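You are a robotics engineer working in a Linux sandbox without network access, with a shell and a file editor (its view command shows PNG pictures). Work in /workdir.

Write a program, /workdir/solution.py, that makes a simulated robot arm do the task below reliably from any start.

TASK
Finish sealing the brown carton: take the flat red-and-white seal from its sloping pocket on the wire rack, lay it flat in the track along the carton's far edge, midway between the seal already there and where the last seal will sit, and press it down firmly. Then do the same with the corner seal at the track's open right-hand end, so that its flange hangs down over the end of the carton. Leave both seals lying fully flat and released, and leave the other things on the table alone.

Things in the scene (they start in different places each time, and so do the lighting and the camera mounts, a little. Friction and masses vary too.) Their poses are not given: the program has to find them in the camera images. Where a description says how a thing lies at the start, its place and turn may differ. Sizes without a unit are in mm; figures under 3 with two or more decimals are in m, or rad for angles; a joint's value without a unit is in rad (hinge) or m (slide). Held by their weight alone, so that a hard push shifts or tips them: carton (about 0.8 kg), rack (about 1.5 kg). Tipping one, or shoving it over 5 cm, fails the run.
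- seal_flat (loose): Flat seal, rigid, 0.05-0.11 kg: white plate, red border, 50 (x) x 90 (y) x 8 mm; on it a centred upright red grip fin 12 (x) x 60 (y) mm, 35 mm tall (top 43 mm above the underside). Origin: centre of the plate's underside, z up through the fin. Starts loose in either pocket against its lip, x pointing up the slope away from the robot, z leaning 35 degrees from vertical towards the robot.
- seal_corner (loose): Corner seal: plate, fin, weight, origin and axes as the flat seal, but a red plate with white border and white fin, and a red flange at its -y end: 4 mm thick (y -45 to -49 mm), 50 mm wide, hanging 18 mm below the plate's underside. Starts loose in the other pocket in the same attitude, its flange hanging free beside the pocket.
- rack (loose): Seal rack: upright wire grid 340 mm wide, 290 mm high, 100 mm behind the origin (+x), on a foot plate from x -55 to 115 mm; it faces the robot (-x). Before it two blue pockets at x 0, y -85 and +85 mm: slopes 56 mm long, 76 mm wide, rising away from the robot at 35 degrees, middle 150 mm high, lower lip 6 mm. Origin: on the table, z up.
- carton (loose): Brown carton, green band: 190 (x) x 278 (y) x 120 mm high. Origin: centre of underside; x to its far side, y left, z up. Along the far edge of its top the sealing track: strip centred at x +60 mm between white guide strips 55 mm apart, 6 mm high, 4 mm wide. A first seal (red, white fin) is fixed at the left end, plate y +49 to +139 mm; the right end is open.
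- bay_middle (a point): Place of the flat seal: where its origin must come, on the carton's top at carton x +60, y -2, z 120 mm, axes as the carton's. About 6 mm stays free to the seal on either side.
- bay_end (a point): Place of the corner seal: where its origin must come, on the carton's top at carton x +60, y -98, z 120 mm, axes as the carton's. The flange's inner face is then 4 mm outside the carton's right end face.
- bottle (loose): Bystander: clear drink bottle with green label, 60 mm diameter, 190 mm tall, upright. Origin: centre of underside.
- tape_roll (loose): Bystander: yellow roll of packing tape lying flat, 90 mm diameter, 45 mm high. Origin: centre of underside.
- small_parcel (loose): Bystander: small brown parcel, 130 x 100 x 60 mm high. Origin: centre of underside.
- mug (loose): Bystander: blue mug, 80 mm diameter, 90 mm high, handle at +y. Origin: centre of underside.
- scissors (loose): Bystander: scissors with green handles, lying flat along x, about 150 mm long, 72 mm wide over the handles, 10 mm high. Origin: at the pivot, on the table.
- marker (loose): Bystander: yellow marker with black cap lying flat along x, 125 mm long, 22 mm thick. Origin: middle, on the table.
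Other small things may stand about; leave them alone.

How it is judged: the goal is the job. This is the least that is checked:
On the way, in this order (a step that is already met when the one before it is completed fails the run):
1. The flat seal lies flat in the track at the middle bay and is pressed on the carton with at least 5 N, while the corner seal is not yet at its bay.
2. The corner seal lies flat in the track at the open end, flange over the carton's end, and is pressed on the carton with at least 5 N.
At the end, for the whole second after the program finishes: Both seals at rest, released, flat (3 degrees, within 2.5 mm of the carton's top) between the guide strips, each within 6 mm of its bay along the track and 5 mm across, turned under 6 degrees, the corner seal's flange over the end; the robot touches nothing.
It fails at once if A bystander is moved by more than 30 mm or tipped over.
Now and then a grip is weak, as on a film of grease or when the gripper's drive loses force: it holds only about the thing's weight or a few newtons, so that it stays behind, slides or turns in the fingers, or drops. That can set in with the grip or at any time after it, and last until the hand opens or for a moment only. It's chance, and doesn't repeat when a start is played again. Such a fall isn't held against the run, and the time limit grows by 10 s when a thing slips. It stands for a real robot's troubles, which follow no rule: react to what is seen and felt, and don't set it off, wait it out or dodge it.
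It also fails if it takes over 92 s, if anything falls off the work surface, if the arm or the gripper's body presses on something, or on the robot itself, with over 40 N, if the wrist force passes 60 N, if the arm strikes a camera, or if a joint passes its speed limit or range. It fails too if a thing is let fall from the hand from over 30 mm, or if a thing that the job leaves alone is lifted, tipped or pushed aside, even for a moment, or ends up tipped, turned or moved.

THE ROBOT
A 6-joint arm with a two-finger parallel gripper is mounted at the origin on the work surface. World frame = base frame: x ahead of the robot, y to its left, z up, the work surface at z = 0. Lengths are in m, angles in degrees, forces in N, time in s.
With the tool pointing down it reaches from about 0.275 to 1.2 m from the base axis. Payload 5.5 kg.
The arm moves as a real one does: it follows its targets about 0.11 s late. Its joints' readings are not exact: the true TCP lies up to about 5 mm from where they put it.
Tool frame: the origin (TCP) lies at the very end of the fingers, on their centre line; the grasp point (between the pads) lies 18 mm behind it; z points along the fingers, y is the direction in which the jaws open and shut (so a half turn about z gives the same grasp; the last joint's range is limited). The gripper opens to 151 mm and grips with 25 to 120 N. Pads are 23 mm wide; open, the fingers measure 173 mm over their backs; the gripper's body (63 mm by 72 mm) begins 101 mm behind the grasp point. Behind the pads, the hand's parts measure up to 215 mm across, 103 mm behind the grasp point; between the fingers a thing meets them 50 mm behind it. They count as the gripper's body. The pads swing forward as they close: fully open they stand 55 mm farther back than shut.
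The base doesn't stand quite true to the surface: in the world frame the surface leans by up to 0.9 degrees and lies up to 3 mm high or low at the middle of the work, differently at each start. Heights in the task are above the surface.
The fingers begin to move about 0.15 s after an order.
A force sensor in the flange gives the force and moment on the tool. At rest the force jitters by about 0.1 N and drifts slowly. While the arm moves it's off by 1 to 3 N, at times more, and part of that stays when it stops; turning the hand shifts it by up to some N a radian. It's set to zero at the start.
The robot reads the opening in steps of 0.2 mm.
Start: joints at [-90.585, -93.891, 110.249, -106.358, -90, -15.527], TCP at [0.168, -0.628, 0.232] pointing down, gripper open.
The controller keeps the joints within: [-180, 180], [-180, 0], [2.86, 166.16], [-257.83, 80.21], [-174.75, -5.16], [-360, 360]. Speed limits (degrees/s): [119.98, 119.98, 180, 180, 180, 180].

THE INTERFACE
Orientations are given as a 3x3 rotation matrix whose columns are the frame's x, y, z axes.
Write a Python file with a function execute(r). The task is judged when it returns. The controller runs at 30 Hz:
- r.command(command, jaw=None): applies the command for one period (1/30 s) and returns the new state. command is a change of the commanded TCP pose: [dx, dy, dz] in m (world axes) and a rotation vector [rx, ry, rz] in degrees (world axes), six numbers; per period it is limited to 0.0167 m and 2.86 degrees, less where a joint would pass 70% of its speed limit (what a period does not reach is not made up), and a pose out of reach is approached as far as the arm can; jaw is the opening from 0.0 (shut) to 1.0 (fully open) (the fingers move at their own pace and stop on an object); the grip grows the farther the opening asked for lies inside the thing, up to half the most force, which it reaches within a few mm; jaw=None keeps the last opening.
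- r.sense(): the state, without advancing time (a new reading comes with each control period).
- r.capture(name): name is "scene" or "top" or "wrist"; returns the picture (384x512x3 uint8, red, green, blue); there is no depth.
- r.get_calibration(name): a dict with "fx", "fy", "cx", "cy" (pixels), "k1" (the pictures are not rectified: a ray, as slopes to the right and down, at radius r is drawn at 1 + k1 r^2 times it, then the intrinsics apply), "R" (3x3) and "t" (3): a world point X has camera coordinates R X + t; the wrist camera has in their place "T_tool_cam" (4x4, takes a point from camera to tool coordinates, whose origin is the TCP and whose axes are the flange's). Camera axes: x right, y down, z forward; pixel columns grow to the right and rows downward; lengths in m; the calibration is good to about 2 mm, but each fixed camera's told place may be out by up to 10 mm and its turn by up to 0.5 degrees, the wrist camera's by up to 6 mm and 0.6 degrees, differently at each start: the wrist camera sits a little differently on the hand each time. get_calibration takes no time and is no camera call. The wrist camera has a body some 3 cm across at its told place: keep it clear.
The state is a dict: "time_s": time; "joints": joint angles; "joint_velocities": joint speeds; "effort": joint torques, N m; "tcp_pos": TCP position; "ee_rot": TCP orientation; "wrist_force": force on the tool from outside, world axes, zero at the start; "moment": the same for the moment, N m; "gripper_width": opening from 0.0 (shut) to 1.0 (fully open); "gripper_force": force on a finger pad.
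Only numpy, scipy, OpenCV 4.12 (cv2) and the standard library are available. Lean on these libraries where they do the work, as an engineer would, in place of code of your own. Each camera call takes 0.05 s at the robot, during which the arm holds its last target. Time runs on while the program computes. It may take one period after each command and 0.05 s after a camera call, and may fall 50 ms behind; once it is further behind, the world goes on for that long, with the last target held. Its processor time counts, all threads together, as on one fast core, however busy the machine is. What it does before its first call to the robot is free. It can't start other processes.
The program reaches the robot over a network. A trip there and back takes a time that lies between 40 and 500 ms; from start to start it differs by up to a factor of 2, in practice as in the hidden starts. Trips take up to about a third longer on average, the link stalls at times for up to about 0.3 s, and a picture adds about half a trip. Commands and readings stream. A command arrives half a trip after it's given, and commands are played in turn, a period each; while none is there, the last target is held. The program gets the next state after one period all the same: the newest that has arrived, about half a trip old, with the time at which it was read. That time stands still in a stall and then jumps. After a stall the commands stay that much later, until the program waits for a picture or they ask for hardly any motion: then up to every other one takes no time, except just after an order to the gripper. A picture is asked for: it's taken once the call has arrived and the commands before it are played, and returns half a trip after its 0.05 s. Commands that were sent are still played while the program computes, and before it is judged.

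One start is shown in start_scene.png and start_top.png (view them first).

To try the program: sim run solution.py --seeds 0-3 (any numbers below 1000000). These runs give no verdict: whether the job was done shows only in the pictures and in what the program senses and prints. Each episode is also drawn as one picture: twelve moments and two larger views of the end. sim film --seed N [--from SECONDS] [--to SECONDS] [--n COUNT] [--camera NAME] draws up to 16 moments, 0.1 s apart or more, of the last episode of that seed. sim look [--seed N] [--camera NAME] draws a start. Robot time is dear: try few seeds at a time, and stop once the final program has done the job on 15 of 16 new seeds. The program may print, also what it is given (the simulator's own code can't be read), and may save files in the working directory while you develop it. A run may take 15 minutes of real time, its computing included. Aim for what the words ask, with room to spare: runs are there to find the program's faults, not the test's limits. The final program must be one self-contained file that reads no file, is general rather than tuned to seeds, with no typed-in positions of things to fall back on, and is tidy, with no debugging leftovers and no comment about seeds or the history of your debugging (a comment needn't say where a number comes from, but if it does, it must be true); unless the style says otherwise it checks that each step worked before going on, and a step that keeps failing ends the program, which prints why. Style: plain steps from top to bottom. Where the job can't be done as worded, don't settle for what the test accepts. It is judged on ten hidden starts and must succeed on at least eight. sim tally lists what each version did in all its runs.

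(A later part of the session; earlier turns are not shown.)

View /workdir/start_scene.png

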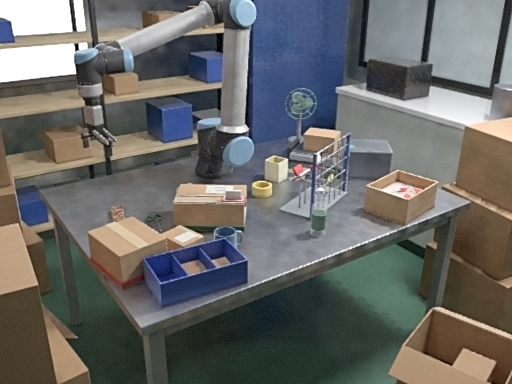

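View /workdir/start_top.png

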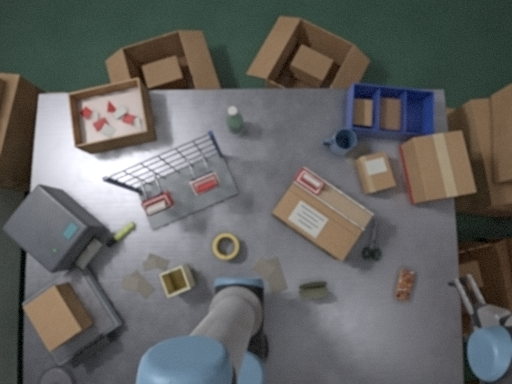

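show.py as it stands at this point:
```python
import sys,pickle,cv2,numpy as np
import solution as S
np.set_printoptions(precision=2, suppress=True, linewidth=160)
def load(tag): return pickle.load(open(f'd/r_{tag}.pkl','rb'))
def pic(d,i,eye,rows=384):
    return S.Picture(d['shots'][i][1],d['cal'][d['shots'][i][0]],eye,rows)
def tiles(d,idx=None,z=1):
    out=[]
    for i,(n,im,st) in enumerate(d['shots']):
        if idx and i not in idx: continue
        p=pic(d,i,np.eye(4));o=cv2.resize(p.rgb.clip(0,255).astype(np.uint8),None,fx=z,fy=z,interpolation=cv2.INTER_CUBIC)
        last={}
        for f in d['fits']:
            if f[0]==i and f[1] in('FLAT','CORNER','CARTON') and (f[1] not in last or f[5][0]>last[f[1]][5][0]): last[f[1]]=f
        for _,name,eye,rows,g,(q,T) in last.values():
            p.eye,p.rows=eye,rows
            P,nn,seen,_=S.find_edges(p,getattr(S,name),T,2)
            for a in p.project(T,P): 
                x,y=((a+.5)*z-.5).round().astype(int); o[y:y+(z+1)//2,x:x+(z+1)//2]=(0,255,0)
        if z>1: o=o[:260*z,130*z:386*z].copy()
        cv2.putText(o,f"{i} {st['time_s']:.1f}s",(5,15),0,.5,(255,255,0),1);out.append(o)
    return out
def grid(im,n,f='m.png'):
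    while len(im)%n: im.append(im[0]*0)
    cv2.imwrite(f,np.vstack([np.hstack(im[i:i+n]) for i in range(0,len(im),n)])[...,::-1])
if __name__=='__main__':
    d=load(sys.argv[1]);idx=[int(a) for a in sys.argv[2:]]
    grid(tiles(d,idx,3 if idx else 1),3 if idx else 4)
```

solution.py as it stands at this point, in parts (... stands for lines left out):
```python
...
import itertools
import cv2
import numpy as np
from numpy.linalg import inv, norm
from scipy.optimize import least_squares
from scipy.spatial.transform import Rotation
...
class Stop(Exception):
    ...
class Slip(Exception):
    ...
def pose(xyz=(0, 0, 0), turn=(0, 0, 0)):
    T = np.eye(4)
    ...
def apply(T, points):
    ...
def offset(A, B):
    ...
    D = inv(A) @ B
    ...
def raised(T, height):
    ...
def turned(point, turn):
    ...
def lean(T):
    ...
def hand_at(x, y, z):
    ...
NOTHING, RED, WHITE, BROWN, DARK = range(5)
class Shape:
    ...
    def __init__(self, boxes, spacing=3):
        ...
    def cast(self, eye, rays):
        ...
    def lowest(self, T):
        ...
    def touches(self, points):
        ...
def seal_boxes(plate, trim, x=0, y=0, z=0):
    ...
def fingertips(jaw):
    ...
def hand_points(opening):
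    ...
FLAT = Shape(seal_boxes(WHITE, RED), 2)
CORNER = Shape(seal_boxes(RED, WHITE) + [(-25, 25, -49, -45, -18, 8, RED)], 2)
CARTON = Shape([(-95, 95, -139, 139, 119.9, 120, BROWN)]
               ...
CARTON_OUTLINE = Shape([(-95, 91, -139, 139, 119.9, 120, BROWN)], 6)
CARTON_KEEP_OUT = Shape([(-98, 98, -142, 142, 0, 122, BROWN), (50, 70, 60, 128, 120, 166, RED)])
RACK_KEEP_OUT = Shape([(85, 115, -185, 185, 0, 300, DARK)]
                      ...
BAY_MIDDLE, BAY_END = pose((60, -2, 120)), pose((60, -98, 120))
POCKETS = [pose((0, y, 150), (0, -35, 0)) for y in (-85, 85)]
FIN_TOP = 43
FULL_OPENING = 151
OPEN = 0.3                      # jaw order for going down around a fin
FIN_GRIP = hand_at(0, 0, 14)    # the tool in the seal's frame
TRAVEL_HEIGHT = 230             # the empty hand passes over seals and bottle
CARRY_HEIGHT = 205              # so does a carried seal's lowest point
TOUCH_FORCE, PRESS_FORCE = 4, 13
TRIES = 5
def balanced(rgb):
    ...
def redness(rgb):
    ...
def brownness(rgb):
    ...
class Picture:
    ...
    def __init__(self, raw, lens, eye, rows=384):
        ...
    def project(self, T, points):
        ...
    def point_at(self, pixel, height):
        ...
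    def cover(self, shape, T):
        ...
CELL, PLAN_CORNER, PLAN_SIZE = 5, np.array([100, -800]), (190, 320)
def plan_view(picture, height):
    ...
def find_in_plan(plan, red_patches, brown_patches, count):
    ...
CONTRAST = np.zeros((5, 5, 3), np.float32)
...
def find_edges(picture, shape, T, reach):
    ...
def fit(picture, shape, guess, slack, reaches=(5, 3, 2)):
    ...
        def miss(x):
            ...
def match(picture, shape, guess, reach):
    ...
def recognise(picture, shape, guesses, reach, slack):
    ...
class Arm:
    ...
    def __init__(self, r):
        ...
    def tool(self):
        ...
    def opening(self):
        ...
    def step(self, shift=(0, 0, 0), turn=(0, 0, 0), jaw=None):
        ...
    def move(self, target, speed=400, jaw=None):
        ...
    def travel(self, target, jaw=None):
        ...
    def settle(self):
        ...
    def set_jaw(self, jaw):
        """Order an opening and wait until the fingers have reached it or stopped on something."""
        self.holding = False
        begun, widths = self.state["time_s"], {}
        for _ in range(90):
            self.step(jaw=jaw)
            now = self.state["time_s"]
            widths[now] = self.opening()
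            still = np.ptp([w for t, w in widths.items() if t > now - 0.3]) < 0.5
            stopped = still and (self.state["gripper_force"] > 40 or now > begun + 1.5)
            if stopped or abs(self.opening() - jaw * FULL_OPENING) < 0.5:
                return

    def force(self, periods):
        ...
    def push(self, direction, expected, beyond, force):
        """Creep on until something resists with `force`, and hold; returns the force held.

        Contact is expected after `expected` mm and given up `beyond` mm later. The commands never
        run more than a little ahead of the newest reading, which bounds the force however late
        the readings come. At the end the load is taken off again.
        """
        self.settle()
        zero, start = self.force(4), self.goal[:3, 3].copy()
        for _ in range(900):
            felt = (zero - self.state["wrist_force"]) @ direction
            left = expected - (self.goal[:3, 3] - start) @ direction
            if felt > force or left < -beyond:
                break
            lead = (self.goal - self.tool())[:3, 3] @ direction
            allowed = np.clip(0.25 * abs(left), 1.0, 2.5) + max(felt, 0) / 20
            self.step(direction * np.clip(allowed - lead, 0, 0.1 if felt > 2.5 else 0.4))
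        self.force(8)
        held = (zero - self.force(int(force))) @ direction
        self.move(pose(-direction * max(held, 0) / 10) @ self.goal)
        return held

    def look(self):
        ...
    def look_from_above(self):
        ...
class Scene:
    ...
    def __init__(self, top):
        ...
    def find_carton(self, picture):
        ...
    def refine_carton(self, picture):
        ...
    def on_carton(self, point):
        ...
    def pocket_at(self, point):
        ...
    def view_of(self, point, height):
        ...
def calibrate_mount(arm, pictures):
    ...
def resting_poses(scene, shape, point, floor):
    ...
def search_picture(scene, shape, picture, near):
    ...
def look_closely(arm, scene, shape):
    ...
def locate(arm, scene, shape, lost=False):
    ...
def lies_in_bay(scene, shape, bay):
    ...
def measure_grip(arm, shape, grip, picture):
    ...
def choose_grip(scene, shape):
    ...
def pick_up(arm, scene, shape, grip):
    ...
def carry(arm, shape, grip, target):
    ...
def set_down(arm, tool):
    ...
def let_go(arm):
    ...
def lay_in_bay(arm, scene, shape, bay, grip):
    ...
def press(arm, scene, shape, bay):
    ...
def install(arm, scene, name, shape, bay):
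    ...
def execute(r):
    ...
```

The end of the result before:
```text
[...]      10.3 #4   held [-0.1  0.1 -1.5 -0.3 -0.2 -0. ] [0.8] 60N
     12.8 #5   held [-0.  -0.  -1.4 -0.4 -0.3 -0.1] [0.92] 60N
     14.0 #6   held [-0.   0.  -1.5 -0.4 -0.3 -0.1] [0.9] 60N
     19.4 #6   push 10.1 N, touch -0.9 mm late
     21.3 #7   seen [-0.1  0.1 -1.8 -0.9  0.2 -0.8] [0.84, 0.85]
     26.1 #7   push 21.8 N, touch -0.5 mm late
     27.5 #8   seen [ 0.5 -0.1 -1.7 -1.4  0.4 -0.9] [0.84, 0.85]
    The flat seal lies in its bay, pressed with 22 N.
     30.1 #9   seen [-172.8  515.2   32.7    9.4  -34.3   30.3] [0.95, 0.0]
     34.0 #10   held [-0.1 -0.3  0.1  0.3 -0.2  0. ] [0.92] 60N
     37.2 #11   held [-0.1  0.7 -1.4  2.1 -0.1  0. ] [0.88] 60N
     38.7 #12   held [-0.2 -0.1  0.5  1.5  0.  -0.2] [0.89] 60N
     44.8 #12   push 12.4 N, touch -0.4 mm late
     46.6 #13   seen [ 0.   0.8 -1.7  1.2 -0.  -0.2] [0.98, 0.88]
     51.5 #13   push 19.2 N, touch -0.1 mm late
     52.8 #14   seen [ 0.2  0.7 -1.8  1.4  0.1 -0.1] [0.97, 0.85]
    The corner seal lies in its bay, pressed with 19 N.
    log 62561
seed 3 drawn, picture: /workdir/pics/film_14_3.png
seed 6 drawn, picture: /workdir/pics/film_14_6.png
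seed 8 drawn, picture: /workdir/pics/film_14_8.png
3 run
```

```bash
cd /workdir; python3 - <<'E'
from show import *
from solution import *
o=[]
for t in('13070','40566','62561'):
    d=load(t)
    for i in(6,7):
        f=[f for f in d['fits'] if f[0]==i and f[1]=='CARTON'][-1];C=f[5][1];p=pic(d,i,f[2])
        print(t,i,offset(f[4]@BAY_MIDDLE,C@BAY_MIDDLE))
        if i==7:
            u,v=np.meshgrid(np.arange(100,20,-.16),np.arange(-70,90,.16))
            im=cv2.remap(p.rgb,p.project(C,np.dstack([u,v,u*0+127])).astype(np.float32),None,cv2.INTER_CUBIC).clip(0,255).astype(np.uint8)
            for x in(28.5,32.5,35,60,85,87.5,91.5): im[::12,int((100-x)/.16)]=(0,255,0)
            o.append(im)
grid(o,3)
d=load('13070')
for st,c,j in d['log'][::2]:
    if 18.3<st['time_s']<21: print(round(st['time_s'],2),st['tcp_pos']*1000,d['carton'][:3,:3].T@st['wrist_force'],round(c[2]*1000,2),round(st['gripper_width']*151,1))
E
```

View /workdir/m.png

```text
13070 6 [-0.57  0.04  0.24  0.03 -0.04 -0.02]
13070 7 [ 0.62  0.05  0.08  0.03 -0.03  0.03]
40566 6 [-0.48  0.03  0.31  0.05 -0.01 -0.05]
40566 7 [ 0.59  0.2   0.15  0.03 -0.03  0.06]
62561 6 [ 0.    0.14  0.66 -0.04 -0.12 -0.05]
62561 7 [-0.21 -0.09  0.04  0.   -0.11  0.08]
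18.34 [ 590.23 -288.48  139.1 ] [ 1.34 -0.64 -0.77] -0.14 9.3
18.41 [ 590.25 -288.5   138.67] [ 1.27 -1.08 -0.75] -0.15 9.3
18.48 [ 590.26 -288.5   138.24] [ 1.21 -0.9  -1.18] -0.17 9.3
18.53 [ 590.27 -288.5   137.87] [ 1.51 -0.8  -1.09] -0.18 9.3
18.61 [ 590.28 -288.5   137.45] [ 1.22 -0.77 -0.99] -0.18 9.3
18.68 [ 590.29 -288.5   137.14] [ 1.02 -0.67 -1.06] -0.11 9.3
18.73 [ 590.3  -288.51  136.91] [ 1.11 -0.51 -1.17] -0.15 9.3
18.81 [ 590.31 -288.51  136.53] [ 1.05 -0.66 -1.18] -0.23 9.3
18.88 [ 590.32 -288.52  136.24] [ 0.91 -0.58 -1.  ] -0.11 9.3
18.94 [ 590.33 -288.52  135.97] [ 1.19 -0.66 -0.68] -0.14 9.3
19.0 [ 590.34 -288.52  135.7 ] [ 1.09 -0.78 -0.98] -0.14 9.3
19.07 [ 590.35 -288.52  135.37] [ 1.09 -0.7  -1.07] -0.2 9.3
19.13 [ 590.35 -288.54  135.12] [ 0.9  -0.68 -1.  ] -0.14 9.3
19.19 [ 590.36 -288.53  134.88] [ 0.88 -0.98 -1.02] -0.11 9.3
19.26 [ 590.37 -288.54  134.6 ] [ 0.92 -1.   -0.68] -0.22 9.3
19.32 [ 590.38 -288.53  134.3 ] [ 1.07 -0.98 -0.79] -0.21 9.3
19.41 [ 590.39 -288.54  133.99] [ 1.02 -1.08 -0.73] -0.13 9.3
19.47 [ 590.4  -288.54  133.74] [ 1.   -0.84 -0.89] -0.08 9.3
19.54 [ 590.41 -288.54  133.37] [ 1.02 -0.36  0.36] -0.19 9.3
19.6 [ 590.5  -288.55  133.18] [0.01 0.24 2.99] -0.1 9.3
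19.68 [ 590.61 -288.59  133.04] [-0.51  1.26  5.56] 0.0 9.3
19.73 [ 590.71 -288.63  132.91] [-1.05  1.92  7.75] 0.0 9.3
19.81 [ 590.84 -288.68  132.78] [-1.54  2.29  9.97] 0.0 9.3
19.87 [ 590.88 -288.71  132.76] [-1.91  2.37 10.11] 0.0 9.3
19.94 [ 590.88 -288.71  132.75] [-2.01  2.48 10.23] 0.0 9.3
20.01 [ 590.88 -288.71  132.75] [-2.03  2.56 10.29] 0.0 9.3
20.07 [ 590.88 -288.71  132.75] [-2.19  2.66 10.19] 0.16 9.3
20.14 [ 590.88 -288.71  132.76] [-2.11  2.48 10.07] 0.4 9.3
20.21 [ 590.88 -288.71  132.77] [-1.97  2.34 10.07] 0.0 9.3
20.27 [ 590.83 -288.73  132.92] [-0.71  0.54  6.29] 1.29 9.3
20.34 [ 590.66 -288.78  133.2 ] [ 0.77 -1.55  1.21] 2.77 9.3
20.41 [ 590.5  -288.68  133.43] [ 0.94 -0.9  -1.16] 3.7 9.3
20.48 [ 590.21 -288.49  134.76] [ 1.33 -0.83 -1.62] 3.89 13.1
20.52 [ 590.08 -288.46  137.48] [ 1.11 -0.84 -1.05] 3.32 21.0
20.6 [ 589.95 -288.51  144.08] [ 0.94 -0.88 -0.76] 2.08 33.0
20.66 [ 589.88 -288.63  150.46] [ 1.25 -1.42 -0.68] 0.44 42.3
20.73 [ 589.81 -288.79  157.76] [-0.13 -1.22  0.08] 1.39 45.4
20.78 [ 589.79 -288.92  163.05] [ 0.9  -1.46  0.29] 3.09 45.4
20.85 [ 589.77 -289.01  166.81] [ 1.36 -1.1   0.58] 4.41 45.4
20.94 [ 589.48 -288.81  169.88] [ 1.23 -0.41 -1.13] 5.2 45.4
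```

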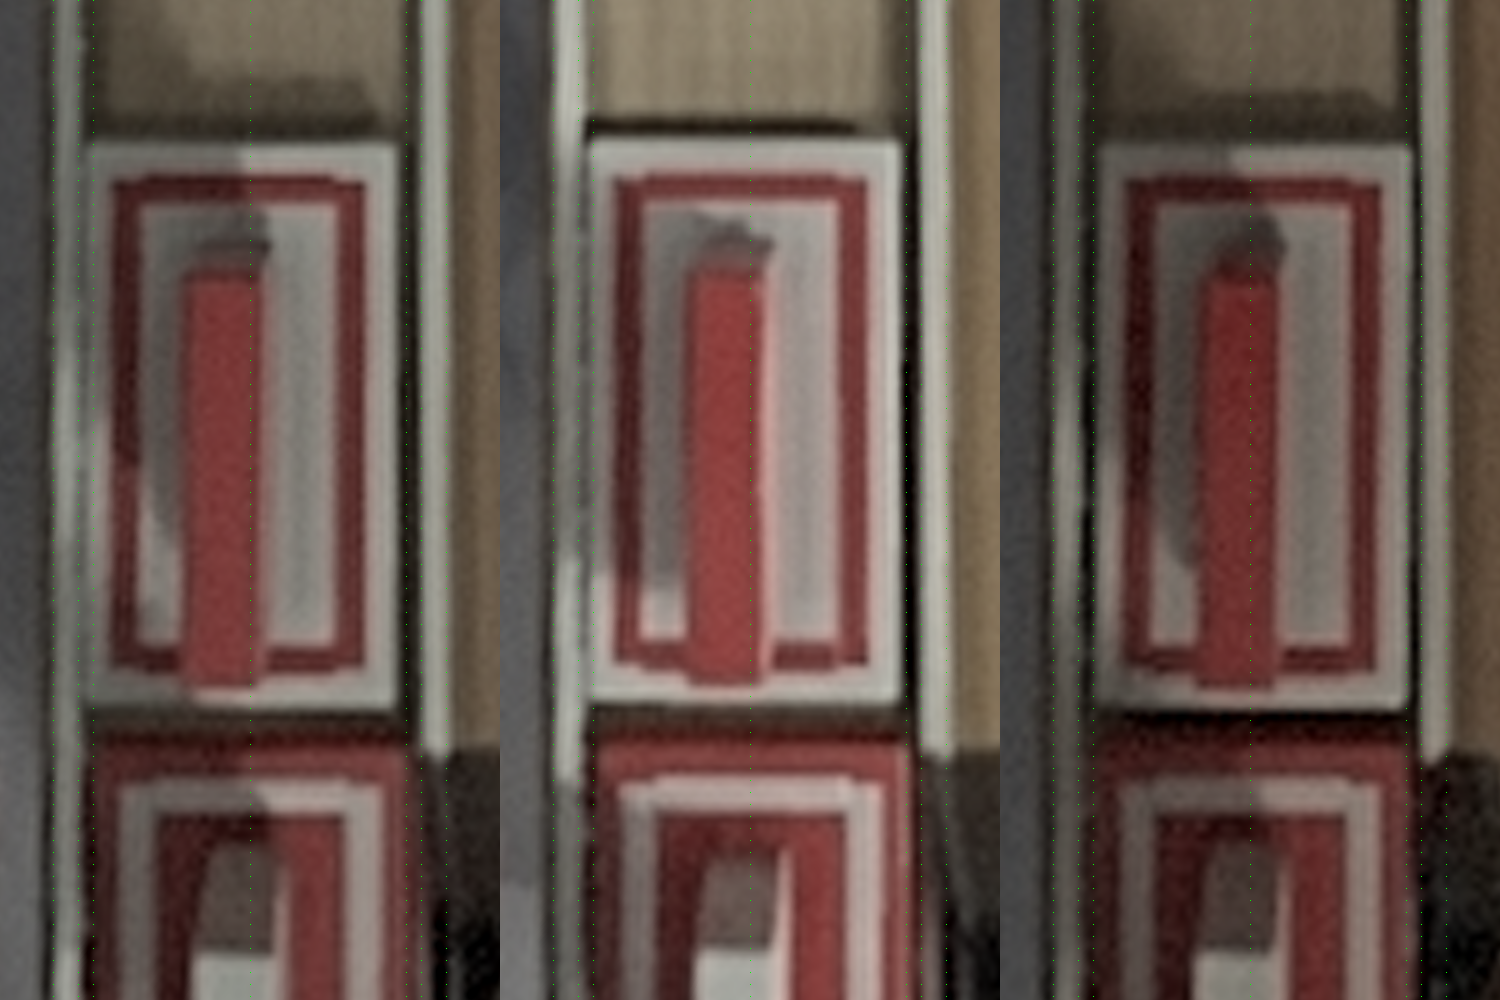

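```bash
cd /workdir; python3 - <<'E'
s=open('tail.py').read()
s=s.replace('''stopped = still and (self.state["gripper_force"] > 40 or now > begun + 1.5)''','''gripping = jaw == 0 and self.state["gripper_force"] > 40
            stopped = still and (gripping or now > begun + 1.5)''')
s=s.replace("np.clip(0.25 * abs(left), 1.0, 2.5)","np.clip(0.4 * abs(left), 1.0, 2.5)")
open('tail.py','w').write(s)
E
cat > inj.py <<'E'

def INJECT(rec,tag):
    """loosen the jaws once per seal, part of the way from pocket to bay"""
    rng=np.random.default_rng(int(tag)); st=dict(n=0,done=[],p0=None,f=None)
    def hook(c,jaw):
        arm=getattr(rec,'arm',None)
        if st['n']>0:
            st['n']-=1
            return c,(0.088 if st['n'] else 0) if jaw is None else jaw
        if arm is not None and arm.holding:
            k=int(lies_in_bay(rec.scene,FLAT,BAY_MIDDLE) and norm((arm.goal-rec.scene.seals[FLAT])[:3,3])>90)
            if st['p0'] is None and k not in st['done']: st['p0']=arm.goal[:3,3].copy(); st['k']=k; st['f']=rng.uniform(*SPAN)
            if st['p0'] is not None:
                b=(rec.scene.carton@(BAY_MIDDLE,BAY_END)[st['k']])[:2,3]-st['p0'][:2]
                if (arm.goal[:2,3]-st['p0'][:2])@b/(b@b)>st['f']:
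                    print('INJECT at %.2f, t=%.1f'%(st['f'],arm.state['time_s'])); st['done'].append(st['k']); st['p0']=None; st['n']=14
        return c,jaw
    rec.hook=hook
E
cat head.py tail.py > solution.py; (cat solution.py wrap.py inj.py; echo "SPAN=(0.0,0.6)") > dev.py; sim run dev.py --seeds 10-13
```

```text
seed 10: ran (20.93 s, 0.65 s of it while the program computed)
  peaks (forces smoothed over 0.04 s; joint_speed as a share of its limit): {'wrist_N': 5.83, 'joint_speed': 0.47}
  printed:
      7.5 #3   seen [-327.   439.4   38.1   15.1  -33.8   45.9] [0.92, 0.0]
     11.4 #4   held [-0.2 -0.5  0.8 -0.9 -0.4 -0.1] [0.91] 61N
    INJECT at 0.33, t=13.0
    The flat seal slipped out of the fingers.
     19.4 #7   seen [-140.1  204.5  -88.1   46.8  116.9  -51.3] [0.97, 0.0]
    Stopped: the seal has fallen where the hand can't take it
    log 76483
seed 11: ran (51.04 s, 0.86 s of it while the program computed)
  peaks (forces smoothed over 0.04 s; joint_speed as a share of its limit): {'wrist_N': 22.29, 'joint_speed': 0.63}
  printed:
      6.6 #3   seen [-244.4  434.1   33.9    9.8  -34.5   27.4] [0.89, 0.0]
     10.5 #4   held [-0.1 -0.5  1.4 -0.8 -0.2 -0. ] [0.92] 60N
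    INJECT at 0.57, t=12.3
    The flat seal slipped out of the fingers.
     17.1 #6   seen [-63.   94.6  -0.2  -0.7   0.4   7.9] [0.96, 0.8]
     20.9 #7   held [ 0.  -0.2  0.5 -0.5 -0.2 -0.1] [0.89] 60N
     22.9 #8   held [ 0.1 -0.3  0.5 -0.9 -0.3 -0.1] [0.91] 60N
     24.0 #9   held [ 0.1 -0.3  0.1 -1.2 -0.4 -0.1] [0.9] 60N
     29.1 #9   push 11.4 N, touch -0.0 mm late
     31.5 #10   seen [-1.   0.1 -2.6 -0.8  0.3 -0. ] [0.98, 0.96]
     35.8 #10   push 20.6 N, touch -0.7 mm late
     37.2 #11   seen [-0.6 -0.1 -2.3 -1.   0.4  0.1] [0.94, 0.97]
    The flat seal lies in its bay, pressed with 21 N.
     39.3 #12   seen [-163.4  379.7   32.    10.2  -33.1   27.9] [0.9, 0.0]
     43.2 #13   held [ 0.1 -0.8  0.3 -1.9  0.3 -0. ] [0.96] 60N
    INJECT at 0.58, t=45.0
    The corner seal slipped out of the fingers.
     49.5 #15   seen [ -73.7   63.6   33.1  -10.5 -113.9  -11.4] [0.78, 0.86]
    Stopped: the seal has fallen where the hand can't take it
    log 67359
seed 12: ran (55.68 s, 1.43 s of it while the program computed)
  peaks (forces smoothed over 0.04 s; joint_speed as a share of its limit): {'wrist_N': 24.63, 'joint_speed': 0.44}
  printed:
      6.9 #3   seen [-319.5  493.8   36.3   22.2  -31.4   63.6] [0.88, 0.0]
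     10.7 #4   held [-0.5 -0.3  1.3 -1.5 -0.5 -0.1] [0.88] 61N
    INJECT at 0.46, t=12.5
    The flat seal slipped out of the fingers.
     19.0 #7   seen [  40.2  340.8 -122.4   -1.2    1.1  -28.8] [0.86, 0.0]
     23.8 #8   held [ 0.1 -1.6  0.6 -1.1 -0.5 -0.1] [0.85] 60N
     26.6 #9   held [ 0.1 -1.7  0.3 -1.5 -0.6 -0.1] [0.9] 60N
     27.7 #10   held [ 0.2 -1.9  0.2 -1.9 -0.7 -0.1] [0.9] 60N
     33.8 #10   push 11.4 N, touch -0.1 mm late
     35.9 #11   seen [ 0.6 -0.2 -3.8 -0.5  0.   0.2] [0.91, 0.99]
     40.7 #11   push 22.9 N, touch 1.4 mm late
     42.0 #12   seen [ 1.  -0.2 -3.6 -1.1  0.3  0.1] [0.9, 1.0]
    The flat seal lies in its bay, pressed with 23 N.
     44.3 #13   seen [-163.8  521.7   31.1   21.9  -29.2   64.1] [0.91, 0.0]
     48.1 #14   held [ 0.3 -0.1  2.7  0.2 -0.4 -0. ] [0.89] 60N
    INJECT at 0.05, t=49.2
    The corner seal slipped out of the fingers.
     53.9 #16   seen [-175.8  197.5  -95.7 -151.3   -5.4   96.1] [0.9, 0.0]
    Stopped: the seal has fallen where the hand can't take it
    log 84850
seed 13: ran (81.63 s, 1.43 s of it while the program computed)
  peaks (forces smoothed over 0.04 s; joint_speed as a share of its limit): {'wrist_N': 39.5, 'joint_speed': 0.43}
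  printed:
      7.5 #3   seen [-429.7  434.6   38.7   13.3  -34.1   38.7] [0.93, 0.0]
     11.4 #4   held [-0.5 -0.1  2.  -0.8 -0.3  0. ] [0.89] 60N
    INJECT at 0.59, t=13.5
    The flat seal slipped out of the fingers.
     18.6 #6   seen [-97.3 115.4   3.    0.1  -1.1  12.6] [0.99, 1.0]
     22.6 #7   held [ 0.   1.2 -2.9 -0.6 -0.3 -0.1] [0.85] 14N
     24.8 #8   held [ 0.1  1.2 -3.1 -1.  -0.5 -0.2] [0.89] 14N
     26.0 #9   held [ 0.2  1.1 -3.2 -1.4 -0.7 -0.2] [0.9] 14N
     33.0 #9   push 37.7 N, touch 6.4 mm late
     35.3 #10   seen [ 0.  -1.2 -4.  -0.6  0.7  0. ] [0.94, 1.0]
     40.1 #10   push 19.5 N, touch 1.2 mm late
     41.4 #11   seen [ 0.5 -1.6 -3.6 -1.2  1.  -0. ] [0.98, 1.0]
    The flat seal lies in its bay, pressed with 19 N.
     43.9 #12   seen [-319.6  400.3   34.6   14.2  -32.2   39.4] [0.99, 0.0]
     47.8 #13   held [ 0.2  0.3  0.8 -2.1  0.1 -0.1] [0.99] 60N
    INJECT at 0.43, t=49.5
    The corner seal slipped out of the fingers.
     57.9 #17   seen [-99.2 138.8   9.1 -10.6  -3.1  26.6] [0.87, 1.0]
     61.8 #18   held [-0.2  0.5 -0.2 -0.4 -0.   0.1] [0.93] 60N
     63.9 #19   held [-0.1  1.4 -1.5  1.  -0.2  0.2] [0.92] 60N
     65.4 #20   held [-0.1  0.3 -0.1 -0.8 -0.1  0.1] [0.99] 60N
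     71.5 #20   push 13.2 N, touch 2.1 mm late
     73.8 #21   seen [ 0.3 -0.  -2.3  1.2  0.5 -0.3] [0.94, 0.96]
     78.6 #21   push 20.6 N, touch 1.7 mm late
     79.9 #22   seen [ 0.8  0.3 -3.2  1.1  0.7 -0.3] [0.95, 0.96]
    The corner seal lies in its bay, pressed with 21 N.
    log 97779
seed 10 drawn, picture: /workdir/pics/film_18_10.png
seed 11 drawn, picture: /workdir/pics/film_18_11.png
seed 12 drawn, picture: /workdir/pics/film_18_12.png
seed 13 drawn, picture: /workdir/pics/film_18_13.png
4 run
```

```bash
cd /workdir; python3 - <<'E'
from show import *
o=tiles(load('76483'),[5,6,7],2)+tiles(load('67359'),[14,15],2)+tiles(load('84850'),[5,6,7,15,16],2)+tiles(load('97779'),[15,16,17],2)
grid(o,4)
d=load('97779')
for st,c,j in d['log'][::3]:
    if 20.8<st['time_s']<23 or 30<st['time_s']<33.8: print(round(st['time_s'],2),st['tcp_pos']*1000,st['wrist_force'],round(c[2]*1000,2),round(st['gripper_width']*151,1),round(st['gripper_force']))
E
```

View /workdir/m.png

```text
20.82 [ 608.46 -148.47  143.9 ] [ 1.14  2.42 -0.39] 0.0 45.4 0
20.93 [ 608.45 -148.52  138.08] [ 1.49  2.83 -0.41] 0.0 45.4 0
21.02 [ 608.48 -148.55  136.35] [ 1.35  1.99 -0.39] 0.0 45.4 0
21.13 [ 608.6  -148.62  136.16] [1.42 2.08 0.13] 0.0 45.4 0
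21.21 [ 608.63 -148.64  136.17] [1.45 2.25 0.17] 0.0 45.4 0
21.33 [ 608.64 -148.64  136.18] [1.28 2.28 0.04] 0.0 45.4 0
21.43 [ 608.65 -148.64  136.19] [1.13 2.17 0.15] 0.0 32.3 0
21.51 [ 608.64 -148.64  136.18] [1.38 2.25 0.07] 0.0 19.0 0
21.51 [ 608.64 -148.64  136.18] [1.38 2.25 0.07] 0.0 19.0 0
21.51 [ 608.64 -148.64  136.18] [1.38 2.25 0.07] 0.0 19.0 0
21.82 [ 609.05 -148.87  136.85] [-0.74  3.32  9.18] 0.0 8.9 62
21.93 [ 609.05 -148.86  136.85] [-0.74  3.43  9.05] 2.05 8.9 62
22.03 [ 609.06 -148.87  136.86] [-0.39  3.32  9.06] 3.51 8.9 62
22.12 [ 608.68 -148.65  137.52] [ 1.76  1.88 -2.22] 3.2 8.9 60
22.23 [ 608.25 -148.35  143.59] [ 1.92  1.87 -1.88] 1.28 8.9 60
22.33 [ 608.32 -148.32  153.45] [ 1.83  2.02 -0.83] 0.0 8.9 60
22.43 [ 608.46 -148.34  161.64] [ 0.7   2.65 -0.5 ] 0.0 8.9 60
22.52 [ 608.52 -148.34  165.68] [ 1.25  2.17 -0.2 ] 0.0 11.1 22
22.82 [ 608.24 -148.2   166.11] [ 1.31  2.34 -1.37] 0.44 11.3 14
22.96 [ 608.23 -148.19  166.12] [ 1.42  2.39 -1.37] 2.87 11.3 14
30.08 [ 623.31 -299.24  142.74] [ 1.87  2.38 -0.75] -0.11 11.3 14
30.16 [ 623.32 -299.25  142.3 ] [ 1.9   2.5  -0.92] -0.0 11.3 14
30.28 [ 623.31 -299.26  141.54] [ 2.06  2.34 -0.54] -0.17 11.3 14
30.38 [ 623.31 -299.26  141.15] [ 2.23  2.35 -0.52] -0.06 11.3 14
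30.48 [ 623.32 -299.28  140.7 ] [ 2.03  2.39 -0.47] -0.16 11.3 14
30.58 [ 623.32 -299.27  140.28] [ 2.16  2.44 -0.56] -0.14 11.3 14
30.68 [ 623.32 -299.29  139.88] [ 1.97  2.22 -0.36] -0.13 11.3 14
30.78 [ 623.32 -299.29  139.43] [ 1.85  2.09 -0.54] -0.16 11.3 14
30.87 [ 623.32 -299.29  139.09] [ 2.13  2.58 -0.62] -0.07 11.3 14
30.98 [ 623.31 -299.3   138.58] [ 2.06  2.5  -0.34] -0.05 11.3 14
31.08 [ 623.31 -299.3   138.19] [ 2.21  2.1  -0.48] -0.09 11.3 14
31.18 [ 623.32 -299.31  137.8 ] [ 2.13  2.24 -0.26] -0.12 11.3 14
31.28 [ 623.31 -299.31  137.33] [ 2.06  2.06 -0.28] -0.17 11.3 14
31.38 [ 623.31 -299.31  136.96] [ 2.06  2.41 -0.5 ] -0.17 11.3 14
31.48 [ 623.33 -299.32  136.53] [ 2.1   2.47 -0.29] -0.13 11.3 14
31.57 [ 623.33 -299.32  136.13] [ 1.89  2.07 -0.39] -0.12 11.3 13
31.66 [ 623.34 -299.34  135.88] [1.27 2.6  1.82] -0.32 11.3 14
31.78 [ 623.38 -299.39  135.39] [1.48 2.82 1.72] -0.23 11.3 14
31.88 [ 623.37 -299.39  134.76] [1.18 2.64 1.85] -0.4 11.5 14
31.95 [ 623.37 -299.39  134.25] [1.13 3.07 1.68] -0.37 11.5 14
32.08 [ 623.38 -299.42  133.24] [1.48 2.85 1.55] -0.38 11.5 14
32.17 [ 623.36 -299.42  132.21] [1.51 2.95 1.63] -0.4 11.5 14
32.27 [ 623.36 -299.43  131.24] [1.56 2.97 2.02] -0.4 11.5 14
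32.38 [ 623.72 -299.76  130.74] [2.76 2.17 5.22] -0.23 9.5 61
32.48 [ 624.01 -299.98  130.53] [-6.25  8.56 27.68] 0.0 9.5 66
32.58 [ 624.4  -300.26  130.51] [-8.58 10.84 37.52] 0.0 9.5 67
32.67 [ 624.48 -300.31  130.53] [-8.82 10.92 37.26] 0.0 9.5 67
32.78 [ 624.48 -300.32  130.53] [-9.05 10.65 36.98] 0.0 9.5 67
32.88 [ 624.48 -300.32  130.54] [-8.85 10.8  37.03] 0.94 9.5 67
32.98 [ 624.46 -300.3   130.59] [-7.82  9.94 32.77] 0.25 9.5 66
33.08 [ 623.96 -299.89  130.84] [2.5  2.22 0.58] 0.0 9.5 61
33.17 [ 623.41 -299.44  131.33] [ 2.19  2.98 -0.78] 0.0 9.5 61
33.25 [ 623.4  -299.43  131.7 ] [ 2.1   2.5  -0.67] 0.0 9.5 61
33.38 [ 623.37 -299.42  131.76] [2.26 2.26 0.09] 0.0 29.2 0
33.48 [ 623.36 -299.42  131.77] [2.15 2.42 0.14] 0.0 43.8 0
33.58 [ 623.36 -299.42  131.77] [ 2.17  2.3  -0.  ] 1.29 45.4 0
33.66 [ 623.36 -299.42  131.76] [ 2.12  2.25 -0.16] 3.32 45.4 0
33.77 [ 623.19 -299.33  133.02] [ 2.06  2.42 -0.82] 3.89 45.4 0
```

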